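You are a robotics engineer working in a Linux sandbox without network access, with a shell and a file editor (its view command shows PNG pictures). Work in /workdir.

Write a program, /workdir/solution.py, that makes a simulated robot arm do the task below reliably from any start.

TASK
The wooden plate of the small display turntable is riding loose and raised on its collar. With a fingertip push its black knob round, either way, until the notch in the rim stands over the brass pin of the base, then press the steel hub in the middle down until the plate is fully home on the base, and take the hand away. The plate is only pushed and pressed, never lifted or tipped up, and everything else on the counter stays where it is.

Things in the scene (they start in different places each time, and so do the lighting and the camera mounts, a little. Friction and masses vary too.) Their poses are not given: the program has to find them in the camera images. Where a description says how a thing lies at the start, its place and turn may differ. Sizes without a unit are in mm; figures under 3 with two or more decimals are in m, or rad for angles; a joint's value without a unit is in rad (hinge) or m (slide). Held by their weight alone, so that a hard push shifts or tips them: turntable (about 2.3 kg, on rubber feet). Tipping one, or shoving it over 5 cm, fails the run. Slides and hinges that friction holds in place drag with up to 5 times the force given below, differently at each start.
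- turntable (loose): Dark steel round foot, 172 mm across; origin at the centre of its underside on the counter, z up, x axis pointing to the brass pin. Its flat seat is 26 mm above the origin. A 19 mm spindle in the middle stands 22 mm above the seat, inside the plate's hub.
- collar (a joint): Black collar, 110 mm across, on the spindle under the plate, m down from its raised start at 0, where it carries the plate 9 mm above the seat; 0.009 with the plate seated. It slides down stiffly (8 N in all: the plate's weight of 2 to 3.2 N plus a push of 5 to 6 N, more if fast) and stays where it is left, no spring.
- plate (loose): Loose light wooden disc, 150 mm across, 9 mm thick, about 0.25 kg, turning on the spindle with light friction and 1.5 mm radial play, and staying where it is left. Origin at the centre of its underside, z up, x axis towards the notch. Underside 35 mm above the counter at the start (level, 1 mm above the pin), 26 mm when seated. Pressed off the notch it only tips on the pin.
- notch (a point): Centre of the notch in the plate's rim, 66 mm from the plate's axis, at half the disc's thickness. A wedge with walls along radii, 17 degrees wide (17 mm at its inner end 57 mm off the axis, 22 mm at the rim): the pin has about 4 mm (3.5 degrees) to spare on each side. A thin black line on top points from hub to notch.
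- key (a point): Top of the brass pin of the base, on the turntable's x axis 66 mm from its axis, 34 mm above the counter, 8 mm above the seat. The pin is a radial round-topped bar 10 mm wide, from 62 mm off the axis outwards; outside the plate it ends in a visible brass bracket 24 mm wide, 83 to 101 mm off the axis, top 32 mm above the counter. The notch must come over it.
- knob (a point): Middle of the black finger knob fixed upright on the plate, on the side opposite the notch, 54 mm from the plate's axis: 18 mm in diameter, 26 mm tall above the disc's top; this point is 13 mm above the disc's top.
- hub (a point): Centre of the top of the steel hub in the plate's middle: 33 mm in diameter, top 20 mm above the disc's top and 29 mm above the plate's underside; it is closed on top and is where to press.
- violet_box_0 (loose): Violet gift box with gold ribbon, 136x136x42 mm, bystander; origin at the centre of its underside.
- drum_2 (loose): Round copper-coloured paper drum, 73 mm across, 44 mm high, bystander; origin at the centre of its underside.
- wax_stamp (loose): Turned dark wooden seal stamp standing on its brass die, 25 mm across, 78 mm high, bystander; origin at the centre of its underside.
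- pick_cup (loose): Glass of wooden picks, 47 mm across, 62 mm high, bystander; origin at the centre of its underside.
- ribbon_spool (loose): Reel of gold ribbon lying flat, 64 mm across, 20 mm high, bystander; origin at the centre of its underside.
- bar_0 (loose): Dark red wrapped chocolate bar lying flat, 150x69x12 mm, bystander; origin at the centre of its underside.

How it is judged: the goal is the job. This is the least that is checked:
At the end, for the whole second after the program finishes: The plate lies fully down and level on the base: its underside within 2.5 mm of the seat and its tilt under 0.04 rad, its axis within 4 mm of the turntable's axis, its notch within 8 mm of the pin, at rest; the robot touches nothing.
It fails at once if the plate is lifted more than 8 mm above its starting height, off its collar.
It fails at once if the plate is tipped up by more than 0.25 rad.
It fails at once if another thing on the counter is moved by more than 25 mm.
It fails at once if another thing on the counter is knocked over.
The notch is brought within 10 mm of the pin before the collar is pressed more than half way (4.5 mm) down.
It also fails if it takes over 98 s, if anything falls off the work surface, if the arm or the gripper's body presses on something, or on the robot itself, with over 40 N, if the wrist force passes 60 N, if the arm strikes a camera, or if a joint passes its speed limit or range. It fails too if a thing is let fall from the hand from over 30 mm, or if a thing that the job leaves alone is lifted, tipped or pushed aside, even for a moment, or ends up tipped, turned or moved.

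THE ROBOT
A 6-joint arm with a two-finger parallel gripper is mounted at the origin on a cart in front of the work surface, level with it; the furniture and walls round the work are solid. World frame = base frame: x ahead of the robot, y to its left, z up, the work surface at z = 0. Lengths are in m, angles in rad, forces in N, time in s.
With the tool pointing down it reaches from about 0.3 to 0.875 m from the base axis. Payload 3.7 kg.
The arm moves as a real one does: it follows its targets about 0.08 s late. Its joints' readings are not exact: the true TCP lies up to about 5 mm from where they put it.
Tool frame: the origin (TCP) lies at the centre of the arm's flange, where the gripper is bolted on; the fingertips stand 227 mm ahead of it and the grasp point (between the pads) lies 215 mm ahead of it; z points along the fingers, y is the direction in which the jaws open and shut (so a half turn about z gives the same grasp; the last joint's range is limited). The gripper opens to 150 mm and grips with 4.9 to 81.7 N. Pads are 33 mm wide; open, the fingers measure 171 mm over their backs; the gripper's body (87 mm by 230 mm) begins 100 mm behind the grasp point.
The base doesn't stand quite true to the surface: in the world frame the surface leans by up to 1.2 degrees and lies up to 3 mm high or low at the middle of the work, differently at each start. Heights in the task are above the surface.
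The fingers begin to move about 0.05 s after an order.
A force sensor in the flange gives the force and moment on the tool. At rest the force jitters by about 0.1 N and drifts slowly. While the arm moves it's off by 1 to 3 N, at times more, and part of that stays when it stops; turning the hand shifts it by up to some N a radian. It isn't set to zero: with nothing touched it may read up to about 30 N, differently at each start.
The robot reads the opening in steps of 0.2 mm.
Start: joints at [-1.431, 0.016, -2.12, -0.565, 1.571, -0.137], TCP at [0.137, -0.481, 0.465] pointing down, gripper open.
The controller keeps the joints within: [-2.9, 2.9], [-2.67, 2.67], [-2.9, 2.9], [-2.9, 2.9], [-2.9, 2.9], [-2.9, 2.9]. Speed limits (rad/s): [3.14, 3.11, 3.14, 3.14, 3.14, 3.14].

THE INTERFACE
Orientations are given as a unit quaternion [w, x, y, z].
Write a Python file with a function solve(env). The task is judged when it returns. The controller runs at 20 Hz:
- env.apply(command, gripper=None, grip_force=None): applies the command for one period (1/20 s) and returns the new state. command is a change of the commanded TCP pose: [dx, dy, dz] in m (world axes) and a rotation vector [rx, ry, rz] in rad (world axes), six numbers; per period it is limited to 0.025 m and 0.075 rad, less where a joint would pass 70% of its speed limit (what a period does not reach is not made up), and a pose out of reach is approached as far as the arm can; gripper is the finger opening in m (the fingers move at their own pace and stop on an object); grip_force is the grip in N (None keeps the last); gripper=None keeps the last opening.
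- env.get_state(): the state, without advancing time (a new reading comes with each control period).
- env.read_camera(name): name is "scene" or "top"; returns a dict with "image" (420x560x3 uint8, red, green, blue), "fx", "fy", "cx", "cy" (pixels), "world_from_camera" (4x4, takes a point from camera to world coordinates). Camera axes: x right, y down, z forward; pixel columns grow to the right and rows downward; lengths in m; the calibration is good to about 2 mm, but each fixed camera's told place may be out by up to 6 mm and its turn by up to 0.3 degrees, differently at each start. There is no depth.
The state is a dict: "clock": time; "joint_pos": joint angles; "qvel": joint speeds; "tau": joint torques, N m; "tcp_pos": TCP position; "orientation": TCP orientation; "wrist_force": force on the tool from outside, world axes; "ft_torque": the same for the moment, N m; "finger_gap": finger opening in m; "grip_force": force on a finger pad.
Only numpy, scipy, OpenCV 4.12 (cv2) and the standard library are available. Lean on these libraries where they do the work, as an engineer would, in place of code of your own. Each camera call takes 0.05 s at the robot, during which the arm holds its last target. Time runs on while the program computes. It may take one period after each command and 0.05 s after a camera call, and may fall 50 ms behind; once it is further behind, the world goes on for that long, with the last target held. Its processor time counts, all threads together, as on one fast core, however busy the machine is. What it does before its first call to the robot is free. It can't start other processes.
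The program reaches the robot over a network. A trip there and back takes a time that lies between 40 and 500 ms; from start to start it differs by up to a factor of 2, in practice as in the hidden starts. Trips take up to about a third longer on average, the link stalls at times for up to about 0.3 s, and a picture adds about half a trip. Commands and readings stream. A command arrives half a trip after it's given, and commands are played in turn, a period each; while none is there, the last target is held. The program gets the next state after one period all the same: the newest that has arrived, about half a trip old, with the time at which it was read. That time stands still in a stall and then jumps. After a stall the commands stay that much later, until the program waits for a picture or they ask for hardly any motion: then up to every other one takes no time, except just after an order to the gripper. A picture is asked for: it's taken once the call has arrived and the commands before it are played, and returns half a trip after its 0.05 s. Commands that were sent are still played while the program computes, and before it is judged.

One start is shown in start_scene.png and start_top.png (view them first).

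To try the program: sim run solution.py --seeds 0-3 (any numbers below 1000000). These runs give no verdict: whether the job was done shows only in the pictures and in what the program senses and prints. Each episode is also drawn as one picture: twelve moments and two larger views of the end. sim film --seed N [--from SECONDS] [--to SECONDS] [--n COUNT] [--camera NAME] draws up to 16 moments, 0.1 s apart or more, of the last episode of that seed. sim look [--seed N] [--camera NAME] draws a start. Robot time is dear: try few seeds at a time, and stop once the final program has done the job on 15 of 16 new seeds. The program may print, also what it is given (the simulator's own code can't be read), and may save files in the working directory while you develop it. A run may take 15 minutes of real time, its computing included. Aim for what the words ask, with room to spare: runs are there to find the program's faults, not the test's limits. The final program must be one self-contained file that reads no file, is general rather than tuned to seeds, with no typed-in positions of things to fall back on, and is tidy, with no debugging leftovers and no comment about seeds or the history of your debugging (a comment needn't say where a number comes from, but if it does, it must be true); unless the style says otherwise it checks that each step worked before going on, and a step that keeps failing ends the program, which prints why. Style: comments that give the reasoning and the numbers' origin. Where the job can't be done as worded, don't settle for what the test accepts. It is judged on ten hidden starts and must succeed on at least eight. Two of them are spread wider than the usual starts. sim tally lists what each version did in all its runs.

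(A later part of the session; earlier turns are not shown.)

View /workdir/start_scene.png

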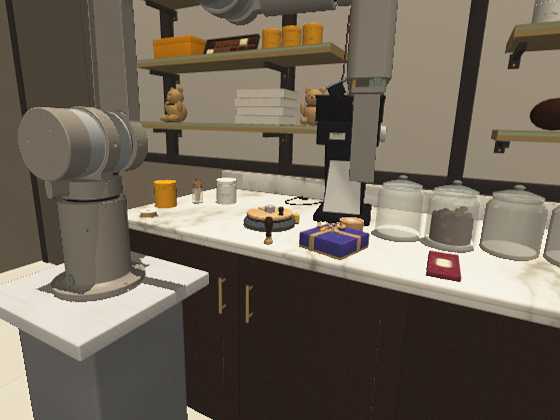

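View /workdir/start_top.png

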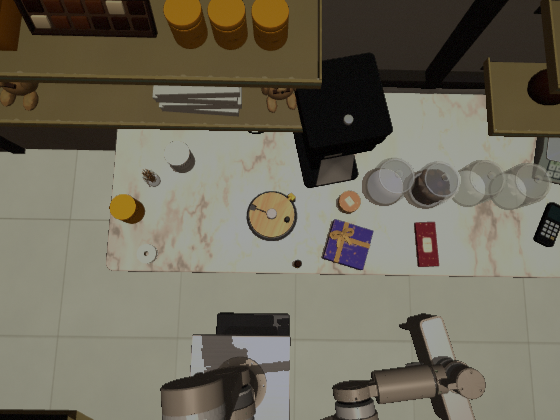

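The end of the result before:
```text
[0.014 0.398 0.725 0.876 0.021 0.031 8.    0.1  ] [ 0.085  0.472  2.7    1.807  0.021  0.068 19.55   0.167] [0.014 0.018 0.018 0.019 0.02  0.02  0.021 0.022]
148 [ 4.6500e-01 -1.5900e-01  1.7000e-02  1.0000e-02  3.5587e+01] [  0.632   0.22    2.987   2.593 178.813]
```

```bash
cd /workdir; sim run solution.py --seeds 5000-5007 | tee b1.txt
cat > ends.py <<'E'
import cv2,sys,re,numpy as np
fs=re.findall(r'picture: (\S+)',open(sys.argv[1]).read());T=[]
for f in fs:
    im=cv2.imread(f)
    a=cv2.resize(im[675+140:675+310,110:430],(640,340),interpolation=cv2.INTER_CUBIC)
    b=cv2.resize(im[675+185:675+285,600+150:600+410],(884,340),interpolation=cv2.INTER_CUBIC)[:,:884]
    s=cv2.resize(im[92:142,75:205],(442,170),interpolation=cv2.INTER_CUBIC)
    r=np.hstack([a,b]);cv2.putText(r,f[-8:-4],(5,25),0,.8,(0,0,255),2);T.append(r)
for k in(0,1):cv2.imwrite('z%d.png'%k,np.vstack(T[4*k:4*k+4]))
E
python3 ends.py b1.txt
```

View /workdir/z0.png

View /workdir/z1.png

```text
seed 5000: ran (42.61 s, 0.33 s of it while the program computed)
  peaks (forces smoothed over 0.04 s; joint_speed as a share of its limit): {'wrist_N': 22.5, 'joint_speed': 0.32}
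  printed:
    notch -58.9 degrees from the pin
    12.2 s: pushed, notch -4.3 degrees from the pin
    23.1 s: pushed, notch -1.0 degrees from the pin
    40.7 s: hub pressed 9.1 mm down, notch -1.0 degrees from the pin
    done: the plate is home and the hand is parked
seed 5001: ran (43.83 s, 0.33 s of it while the program computed)
  peaks (forces smoothed over 0.04 s; joint_speed as a share of its limit): {'wrist_N': 22.23, 'joint_speed': 0.28}
  printed:
    notch -123.0 degrees from the pin
    16.0 s: pushed, notch -13.8 degrees from the pin
    25.2 s: pushed, notch -1.0 degrees from the pin
    42.1 s: hub pressed 9.1 mm down, notch -1.2 degrees from the pin
    done: the plate is home and the hand is parked
seed 5002: ran (55.14 s, 0.41 s of it while the program computed)
  peaks (forces smoothed over 0.04 s; joint_speed as a share of its limit): {'wrist_N': 20.83, 'joint_speed': 0.34}
  printed:
    notch +116.0 degrees from the pin
    15.8 s: pushed, notch +16.3 degrees from the pin
    26.2 s: pushed, notch +2.0 degrees from the pin
    36.2 s: pushed, notch +0.2 degrees from the pin
    53.3 s: hub pressed 9.2 mm down, notch +0.2 degrees from the pin
    done: the plate is home and the hand is parked
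seed 5003: ran (58.96 s, 0.41 s of it while the program computed)
  peaks (forces smoothed over 0.04 s; joint_speed as a share of its limit): {'wrist_N': 20.01, 'joint_speed': 0.32}
  printed:
    notch -168.7 degrees from the pin
    14.4 s: pushed, notch -85.9 degrees from the pin
    29.4 s: pushed, notch -9.5 degrees from the pin
    39.3 s: pushed, notch -0.3 degrees from the pin
    57.0 s: hub pressed 9.1 mm down, notch -0.4 degrees from the pin
    done: the plate is home and the hand is parked
seed 5004: ran (47.44 s, 0.3 s of it while the program computed)
  peaks (forces smoothed over 0.04 s; joint_speed as a share of its limit): {'wrist_N': 18.83, 'joint_speed': 0.28}
  printed:
    notch -161.1 degrees from the pin
    17.8 s: pushed, notch -11.1 degrees from the pin
    27.3 s: pushed, notch -0.6 degrees from the pin
    45.5 s: hub pressed 9.1 mm down, notch -0.9 degrees from the pin
    done: the plate is home and the hand is parked
seed 5005: ran (40.78 s, 0.29 s of it while the program computed)
  peaks (forces smoothed over 0.04 s; joint_speed as a share of its limit): {'wrist_N': 22.6, 'joint_speed': 0.28}
  printed:
    notch -69.3 degrees from the pin
    12.7 s: pushed, notch -17.0 degrees from the pin
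    21.6 s: pushed, notch -0.9 degrees from the pin
    38.8 s: hub pressed 9.1 mm down, notch -1.3 degrees from the pin
    done: the plate is home and the hand is parked
seed 5006: ran (62.21 s, 0.37 s of it while the program computed)
  peaks (forces smoothed over 0.04 s; joint_speed as a share of its limit): {'wrist_N': 23.53, 'joint_speed': 0.3}
  printed:
    notch -177.2 degrees from the pin
    16.4 s: pushed, notch -60.8 degrees from the pin
    30.8 s: pushed, notch -9.9 degrees from the pin
    41.0 s: pushed, notch +0.0 degrees from the pin
    60.3 s: hub pressed 9.1 mm down, notch -0.3 degrees from the pin
    done: the plate is home and the hand is parked
seed 5007: ran (40.63 s, 0.31 s of it while the program computed)
  peaks (forces smoothed over 0.04 s; joint_speed as a share of its limit): {'wrist_N': 20.39, 'joint_speed': 0.31}
  printed:
    notch +68.5 degrees from the pin
    12.7 s: pushed, notch +8.4 degrees from the pin
    21.6 s: pushed, notch -0.1 degrees from the pin
    38.9 s: hub pressed 9.2 mm down, notch -0.2 degrees from the pin
    done: the plate is home and the hand is parked
seed 5000 drawn, picture: /workdir/pics/film_22_5000.png
seed 5001 drawn, picture: /workdir/pics/film_22_5001.png
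seed 5002 drawn, picture: /workdir/pics/film_22_5002.png
seed 5003 drawn, picture: /workdir/pics/film_22_5003.png
seed 5004 drawn, picture: /workdir/pics/film_22_5004.png
seed 5005 drawn, picture: /workdir/pics/film_22_5005.png
seed 5006 drawn, picture: /workdir/pics/film_22_5006.png
seed 5007 drawn, picture: /workdir/pics/film_22_5007.png
8 run
```

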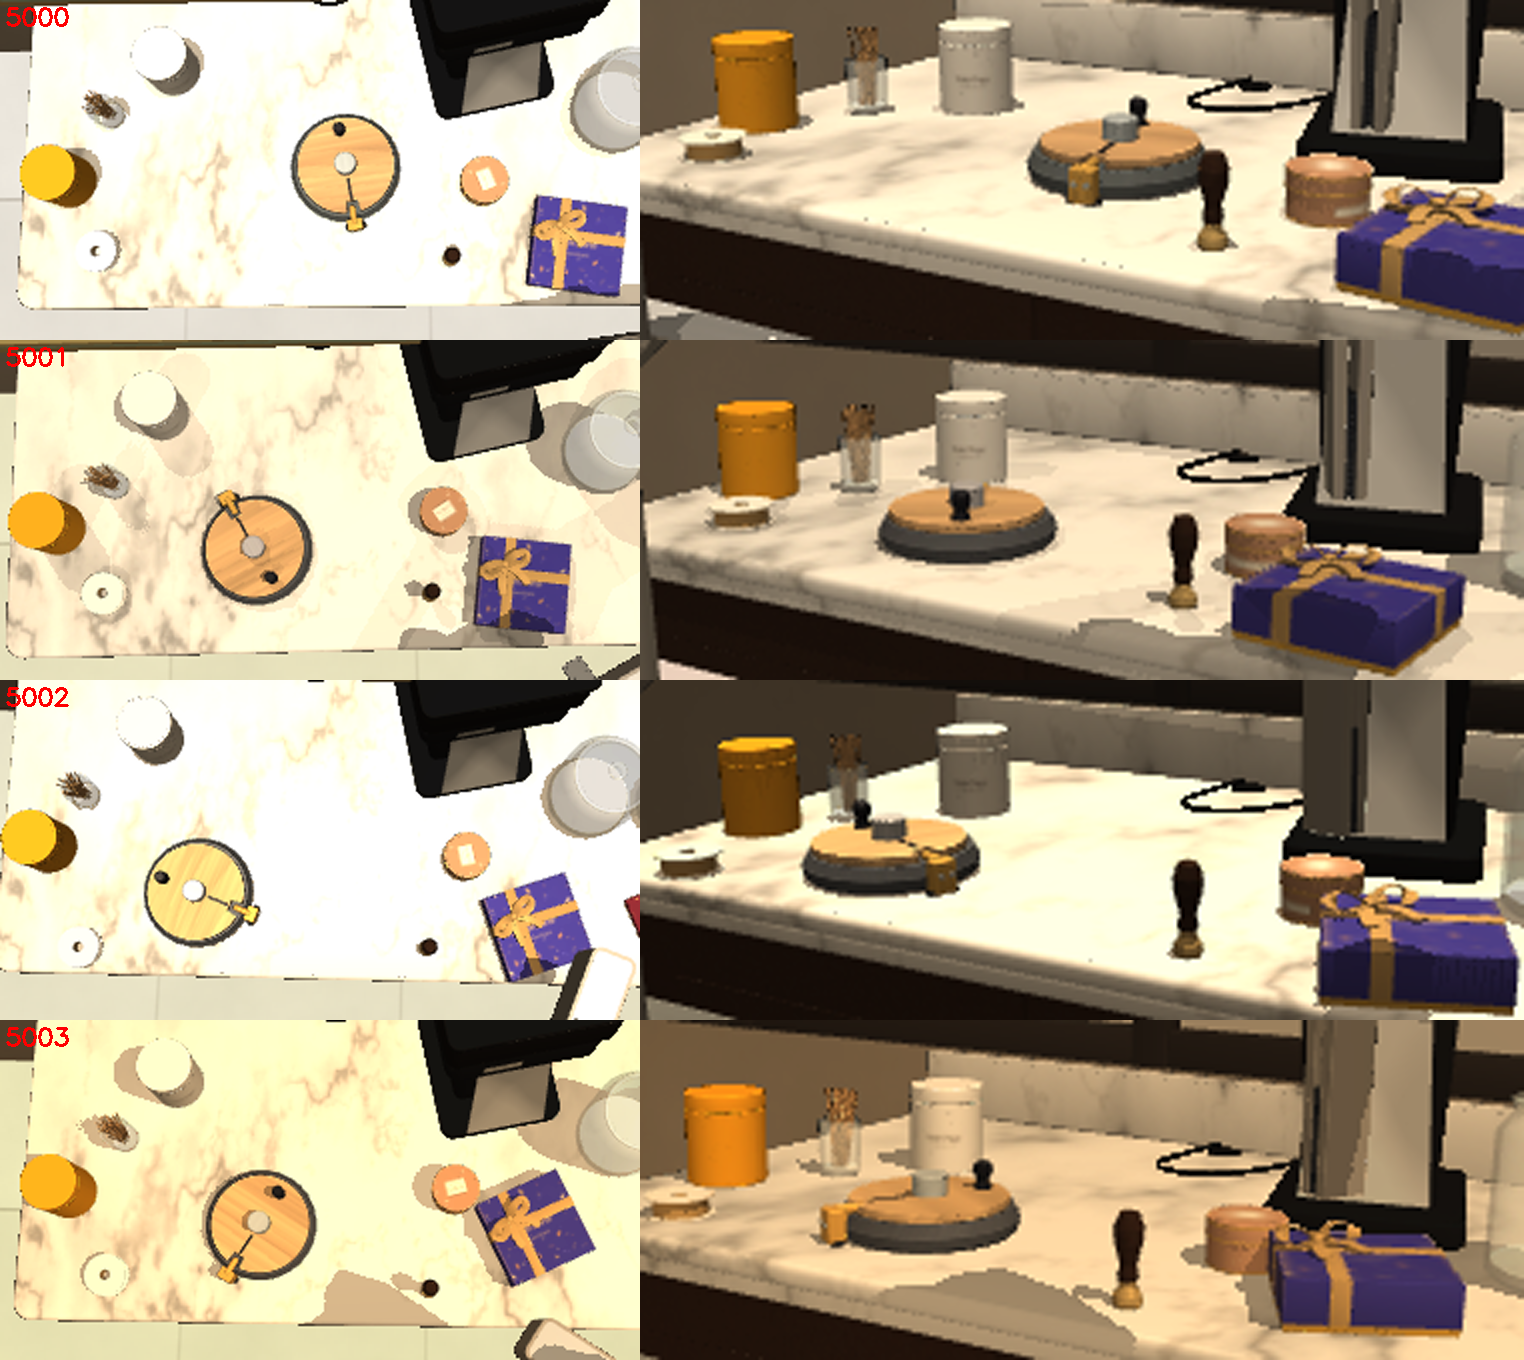

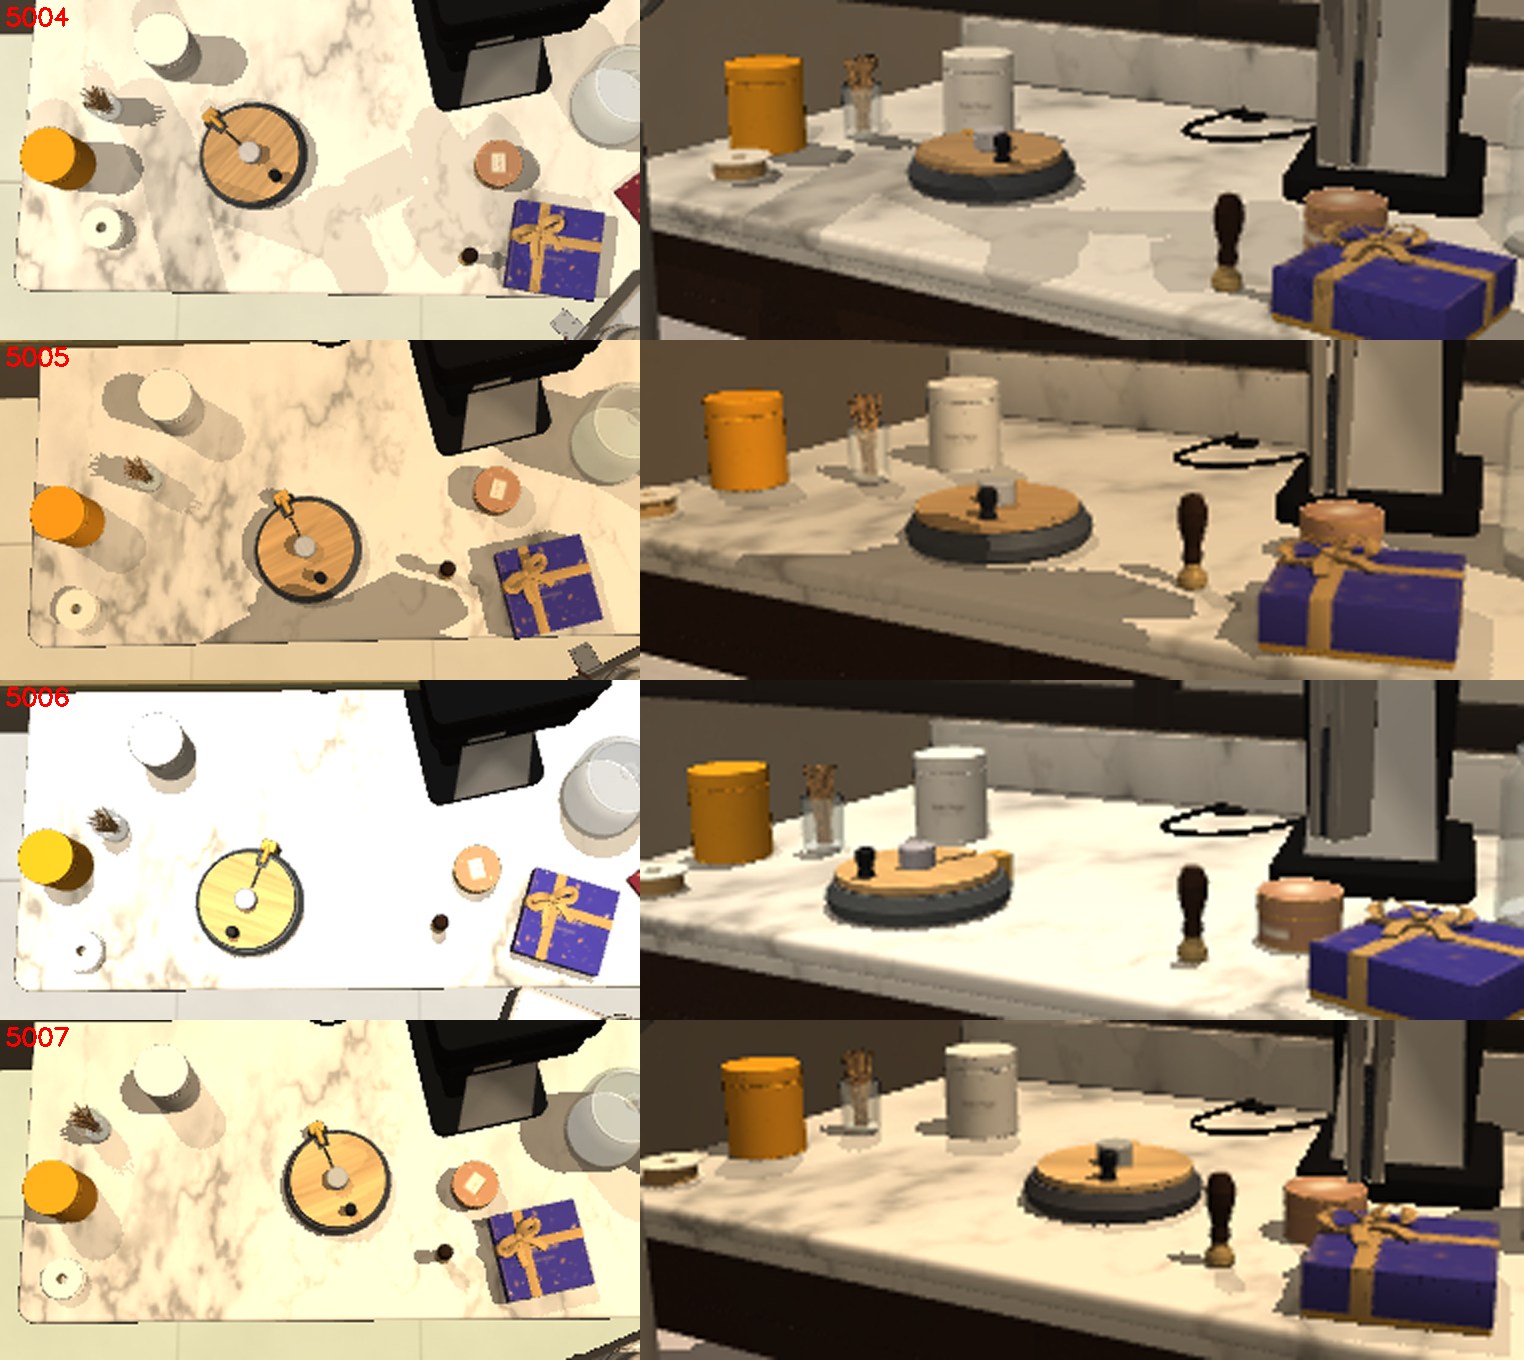

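```bash
cd /workdir; sim run solution.py --seeds 5008-5015 > b2.txt; grep -v drawn b2.txt; python3 ends.py b2.txt
```

View /workdir/z0.png

View /workdir/z1.png

```text
seed 5008: ran (53.09 s, 0.41 s of it while the program computed)
  peaks (forces smoothed over 0.04 s; joint_speed as a share of its limit): {'wrist_N': 18.61, 'joint_speed': 0.38}
  printed:
    notch -114.5 degrees from the pin
    15.4 s: pushed, notch -10.7 degrees from the pin
    24.5 s: pushed, notch -3.3 degrees from the pin
    33.0 s: pushed, notch -0.6 degrees from the pin
    51.2 s: hub pressed 9.2 mm down, notch -0.5 degrees from the pin
    done: the plate is home and the hand is parked
seed 5009: ran (41.67 s, 0.33 s of it while the program computed)
  peaks (forces smoothed over 0.04 s; joint_speed as a share of its limit): {'wrist_N': 21.3, 'joint_speed': 0.34}
  printed:
    notch +76.4 degrees from the pin
    12.7 s: pushed, notch +14.9 degrees from the pin
    22.2 s: pushed, notch -0.4 degrees from the pin
    39.9 s: hub pressed 9.2 mm down, notch -0.6 degrees from the pin
    done: the plate is home and the hand is parked
seed 5010: ran (40.76 s, 0.34 s of it while the program computed)
  peaks (forces smoothed over 0.04 s; joint_speed as a share of its limit): {'wrist_N': 21.24, 'joint_speed': 0.35}
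  printed:
    notch -124.2 degrees from the pin
    14.9 s: pushed, notch -4.9 degrees from the pin
    22.9 s: pushed, notch +0.8 degrees from the pin
    39.0 s: hub pressed 9.2 mm down, notch +0.8 degrees from the pin
    done: the plate is home and the hand is parked
seed 5011: ran (61.53 s, 0.52 s of it while the program computed)
  peaks (forces smoothed over 0.04 s; joint_speed as a share of its limit): {'wrist_N': 20.57, 'joint_speed': 0.43}
  printed:
    notch +148.1 degrees from the pin
    13.5 s: pushed (blocked), notch +60.6 degrees from the pin
    25.1 s: pushed, notch +15.4 degrees from the pin
    34.0 s: pushed, notch +2.3 degrees from the pin
    42.6 s: pushed, notch +0.1 degrees from the pin
    59.7 s: hub pressed 9.1 mm down, notch -0.1 degrees from the pin
    done: the plate is home and the hand is parked
seed 5012: ran (45.02 s, 0.33 s of it while the program computed)
  peaks (forces smoothed over 0.04 s; joint_speed as a share of its limit): {'wrist_N': 20.96, 'joint_speed': 0.31}
  printed:
    notch -85.9 degrees from the pin
    14.8 s: pushed, notch -12.2 degrees from the pin
    24.9 s: pushed, notch +0.1 degrees from the pin
    43.3 s: hub pressed 9.2 mm down, notch -0.2 degrees from the pin
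    done: the plate is home and the hand is parked
seed 5013: ran (65.45 s, 0.51 s of it while the program computed)
  peaks (forces smoothed over 0.04 s; joint_speed as a share of its limit): {'wrist_N': 22.04, 'joint_speed': 0.39}
  printed:
    notch -89.1 degrees from the pin
    15.0 s: pushed, notch +2.2 degrees from the pin
    25.6 s: pushed, notch +2.2 degrees from the pin
    35.7 s: pushed, notch +1.6 degrees from the pin
    45.8 s: pushed, notch +1.1 degrees from the pin
    63.5 s: hub pressed 9.2 mm down, notch +1.0 degrees from the pin
    done: the plate is home and the hand is parked
seed 5014: ran (46.39 s, 0.32 s of it while the program computed)
  peaks (forces smoothed over 0.04 s; joint_speed as a share of its limit): {'wrist_N': 21.85, 'joint_speed': 0.29}
  printed:
    notch -87.0 degrees from the pin
    15.8 s: pushed, notch -18.0 degrees from the pin
    26.0 s: pushed, notch -0.4 degrees from the pin
    44.7 s: hub pressed 9.2 mm down, notch -0.7 degrees from the pin
    done: the plate is home and the hand is parked
seed 5015: ran (48.02 s, 0.33 s of it while the program computed)
  peaks (forces smoothed over 0.04 s; joint_speed as a share of its limit): {'wrist_N': 19.79, 'joint_speed': 0.57}
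  printed:
    notch +175.5 degrees from the pin
    17.5 s: pushed, notch +13.3 degrees from the pin
    28.4 s: pushed, notch -0.8 degrees from the pin
    46.3 s: hub pressed 9.2 mm down, notch -0.7 degrees from the pin
    done: the plate is home and the hand is parked
8 run
```

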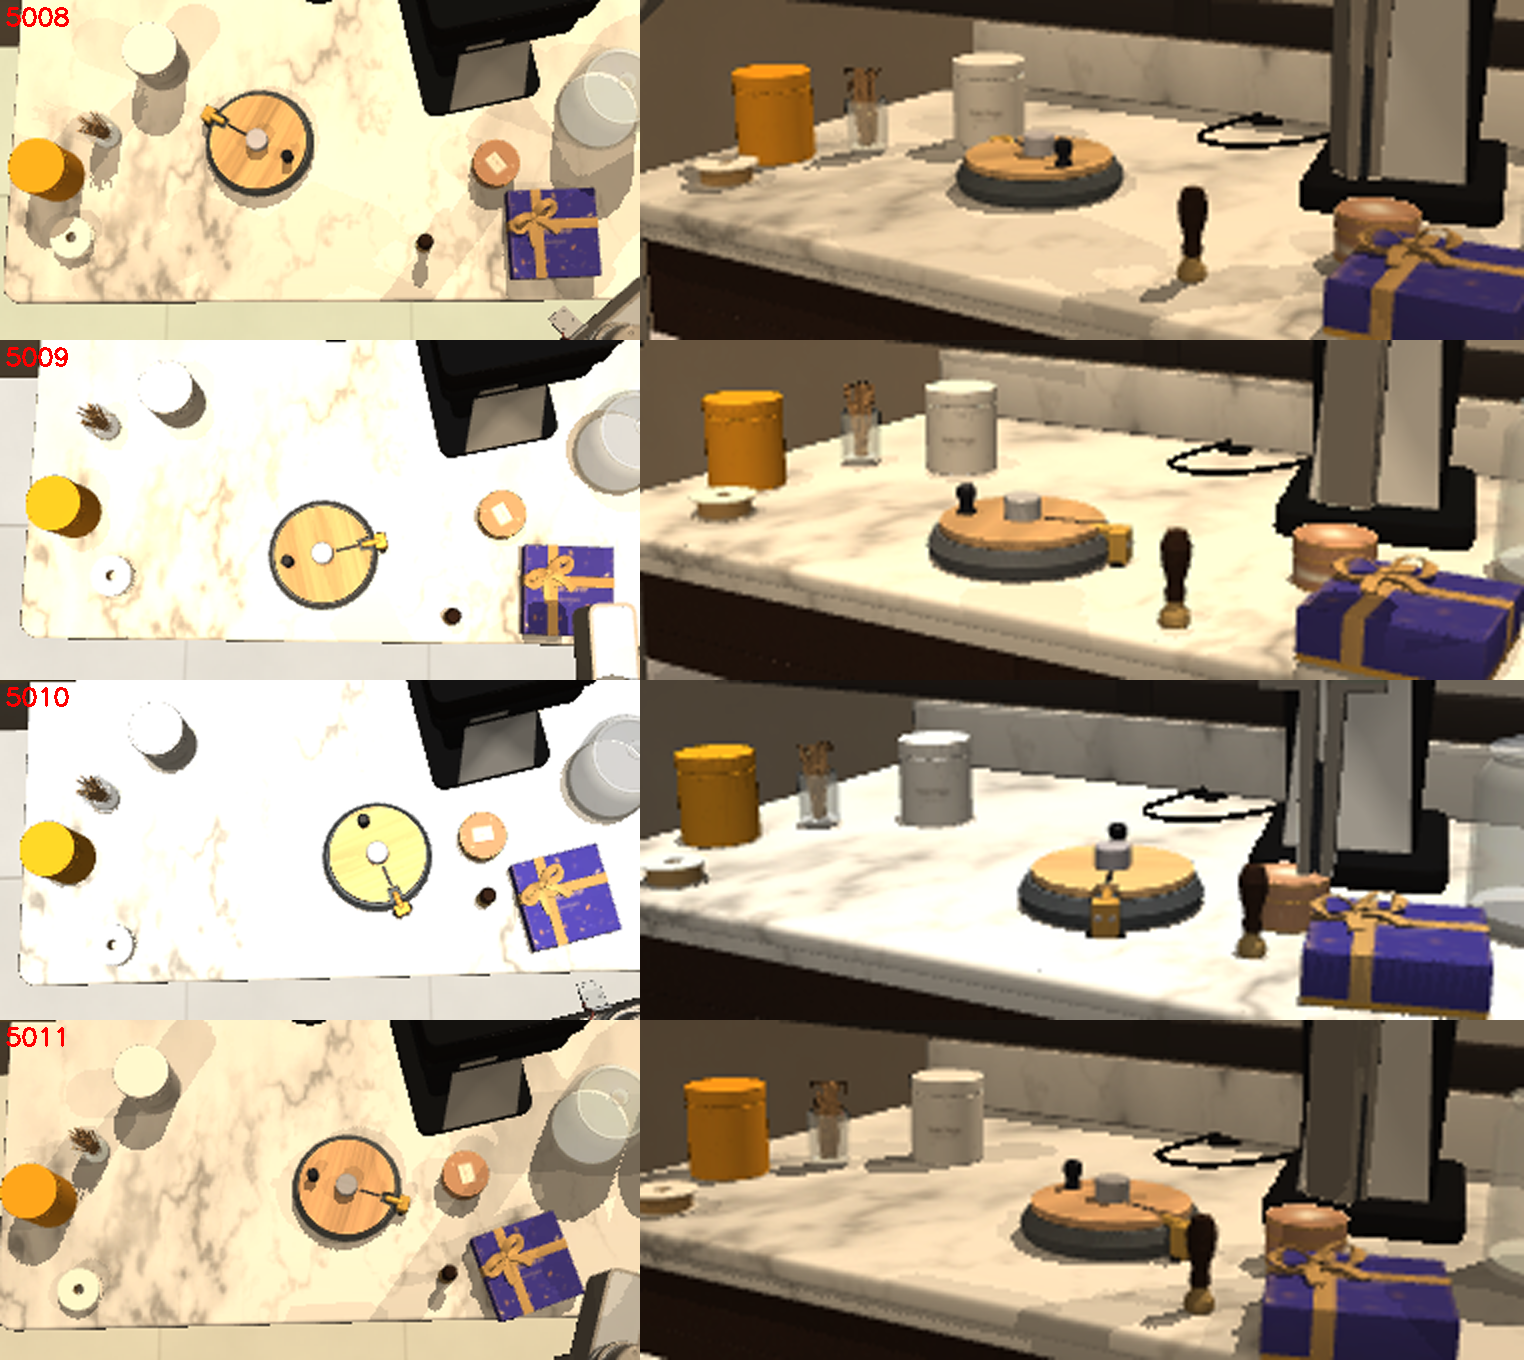

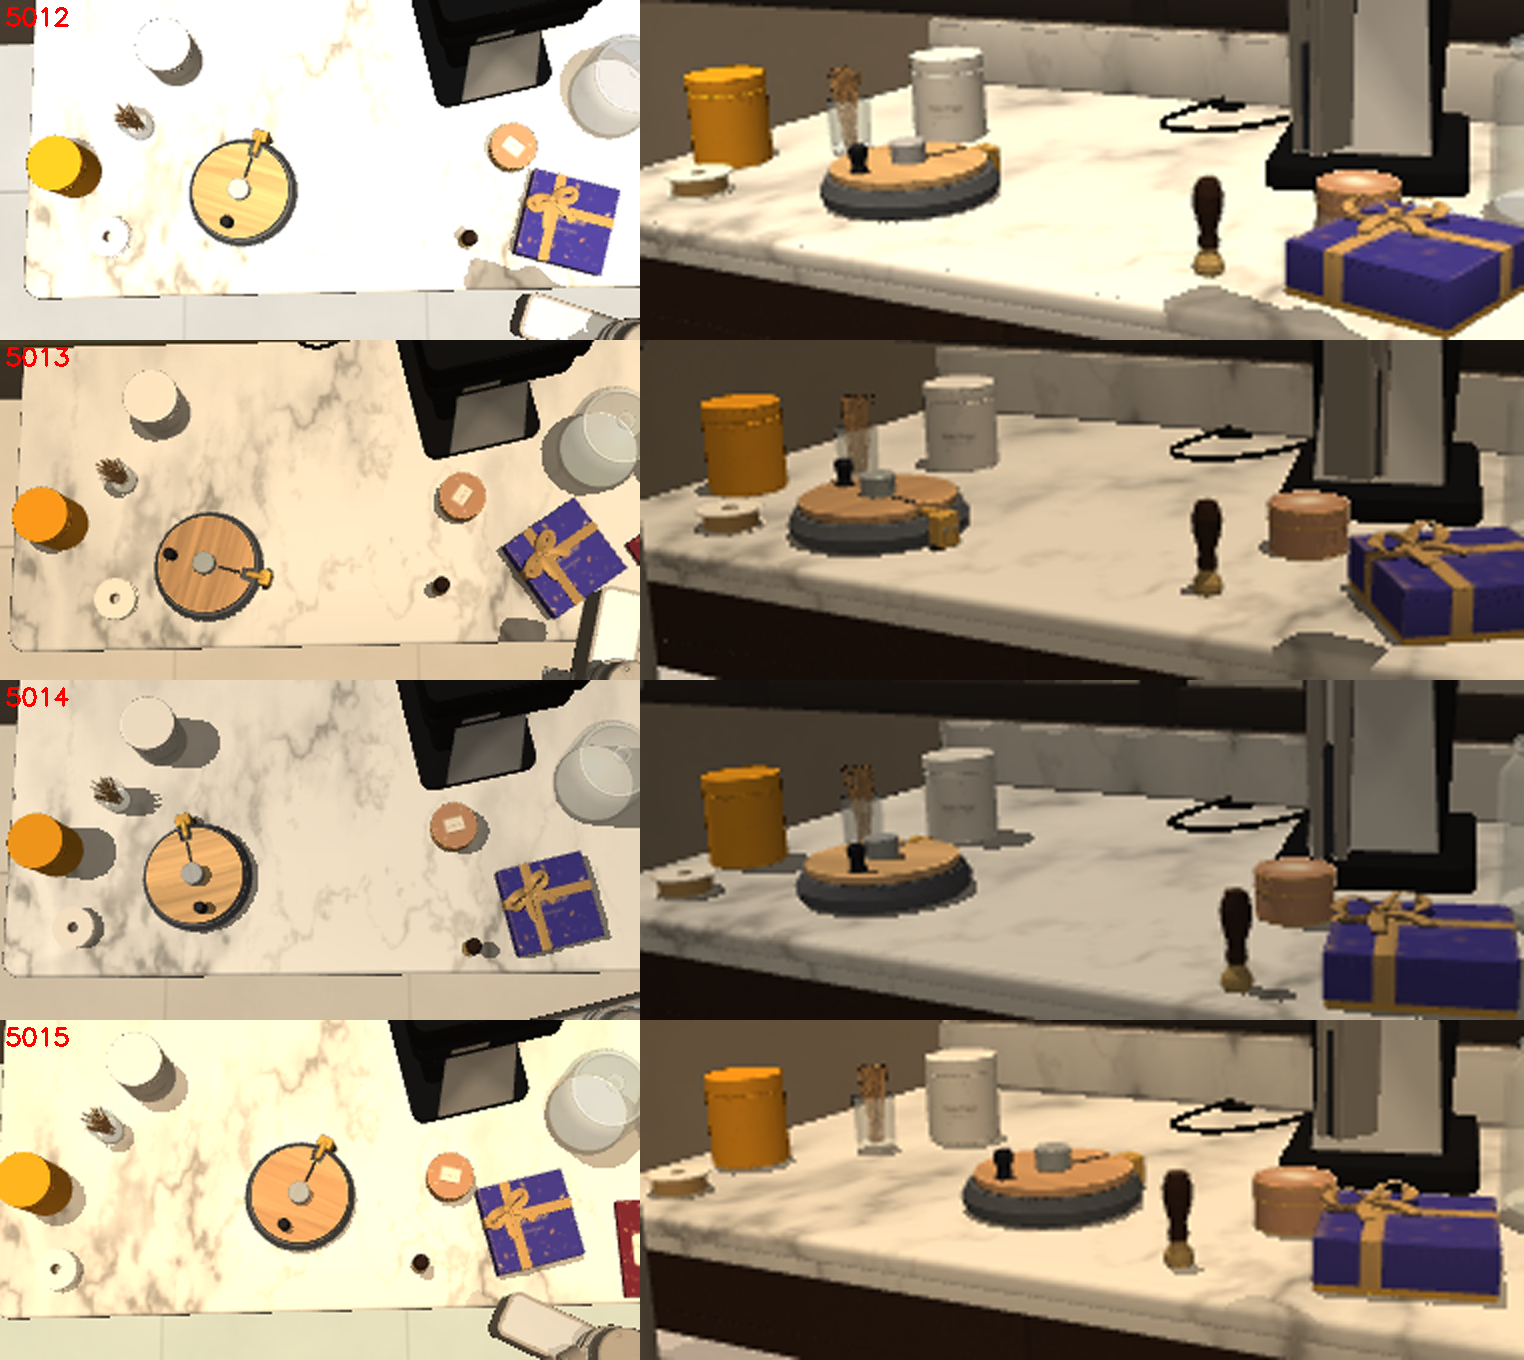

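```bash
cd /workdir; sim film --seed 5011 --from 9 --to 12 --n 12 --camera scene; sim look --seed 5011 --camera top; sim tally; sed -n 1,65p solution.py
```

```text
picture: /workdir/pics/part_1_5011.png
picture: /workdir/pics/look_149.png
version 1, probe.py: 4 runs, on seeds 0-3; peak wrist force 0 N, highest fall 0 mm, largest shift of a thing to be left alone 0 mm
version 2, exp1.py: 1 runs, on seeds 0; peak wrist force 55 N, highest fall 0 mm, largest shift of a thing to be left alone 0 mm
version 3, dev.py: 2 runs, on seeds 0-1; peak wrist force 31 N, highest fall 0 mm, largest shift of a thing to be left alone 0 mm
version 4, dev.py: 3 runs, on seeds 1,12,31; peak wrist force 31 N, highest fall 0 mm, largest shift of a thing to be left alone 0 mm
version 5, dev.py: 4 runs, on seeds 24-25,34,38; peak wrist force 23 N, highest fall 0 mm, largest shift of a thing to be left alone 0 mm
version 6, solution.py as it stands: 16 runs, on seeds 5000-5015; peak wrist force 24 N, highest fall 0 mm, largest shift of a thing to be left alone 0 mm
"""Turn the turntable's plate until its notch is over the pin, then press it home.

The arm hides the turntable from the top camera while it works, so looking and pushing alternate:
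look, push the knob along its circle with the closed fingers, park, look again. Camera and arm
disagree by several mm, more than the pin has to spare, so the first push stops short on purpose and
each look teaches how far off the fingertip was. The press is made by feel.
"""
import itertools
from collections import namedtuple

import cv2
import numpy as np
from scipy.ndimage import uniform_filter1d
from scipy.spatial.transform import Rotation

# ---- Turntable, from the task description (m; heights are above the counter) ----
SEAT_Z, COLLAR_TRAVEL = 0.026, 0.009
PLATE_R, PLATE_THICK = 0.075, 0.009
PLATE_TOP_Z = SEAT_Z + COLLAR_TRAVEL + PLATE_THICK      # while raised
NOTCH_INNER_R, NOTCH_HALF = 0.057, np.radians(8.5)
BRACKET_INNER_R, BRACKET_OUTER_R, BRACKET_WIDTH, BRACKET_Z = 0.083, 0.101, 0.024, 0.032
PIN_INNER_R, PIN_WIDTH = 0.062, 0.010
KNOB_ORBIT, KNOB_R, KNOB_H = 0.054, 0.009, 0.026
HUB_R, HUB_H = 0.0165, 0.020
PIN_SPARE = np.radians(3.5)

# ---- Robot, from the task description unless noted ----
PERIOD = 0.05
TIP_AHEAD = 0.227
FINGER_THICK = 0.0105           # (171 mm over the backs - 150 mm opening) / 2
PAD_HALF_WIDTH = 0.0165
SHOULDER_OFFSET = 0.068         # the tool lies this far beside the arm's plane (from the start pose)
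WRIST_LIMIT = 2.7               # the last joint ends at 2.9; wrist_angle() is only approximate
# Outline of the hand in the tool frame: the edges of the 87 x 230 mm body, which reaches from the
# flange to 115 mm ahead of it, and the wrist above it (under 45 mm in radius in the pictures).
HAND_OUTLINE = np.array(
    [[x, y, z] for x in (-0.044, 0.044) for y in np.linspace(-0.115, 0.115, 9) for z in (0, 0.04, 0.08, 0.115)]
    + [[x, y, -0.1] for x in (-0.045, 0.045) for y in (-0.045, 0.045)])

# ---- Fixed furniture that the hand must keep off, triangulated with the two cameras ----
SHELF_FRONT_X, SHELF_UNDER_Z = 0.735, 0.29
MACHINE_CORNER = np.array([0.645, -0.19])       # the coffee machine's corner nearest the work
MACHINE_TURN = np.radians(12)
CLEARANCE = 0.025

# ---- Plan ----
PARK = np.array([0.28, -0.38, 0.37])    # TCP out of the top camera's way, off the counter
HOVER = 0.070                           # rise from the work that clears the tallest bystander (78 mm)
PUSH_HEIGHT = 0.011                     # fingertip over the plate: height errors reach about 10 mm
NUDGE = np.radians(15)                  # a 10 mm error in the axis then strains the finger by 2.6 mm
RELEASE = 0.003                         # step back that takes the finger off the knob
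ALIGNED = np.radians(1.2)               # a third of what the pin has to spare
LAST_PUSH_TIME = 62.0                   # a short push takes 10 s and a press about 18 s, of 98 s in all
LAST_PRESS_TIME = 76.0


class Failure(Exception):
    """A step of the job could not be done."""


def wrap(angle):
    return (angle + np.pi) % (2 * np.pi) - np.pi


def unit(angle):
```

View /workdir/pics/part_1_5011.png

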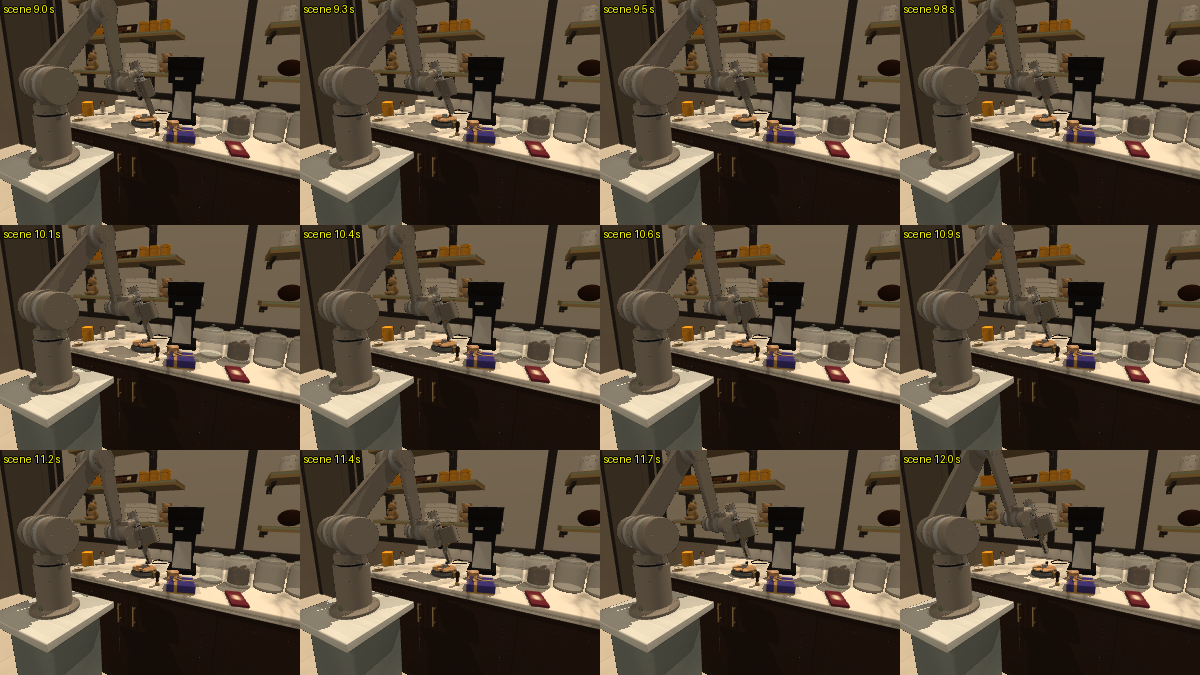

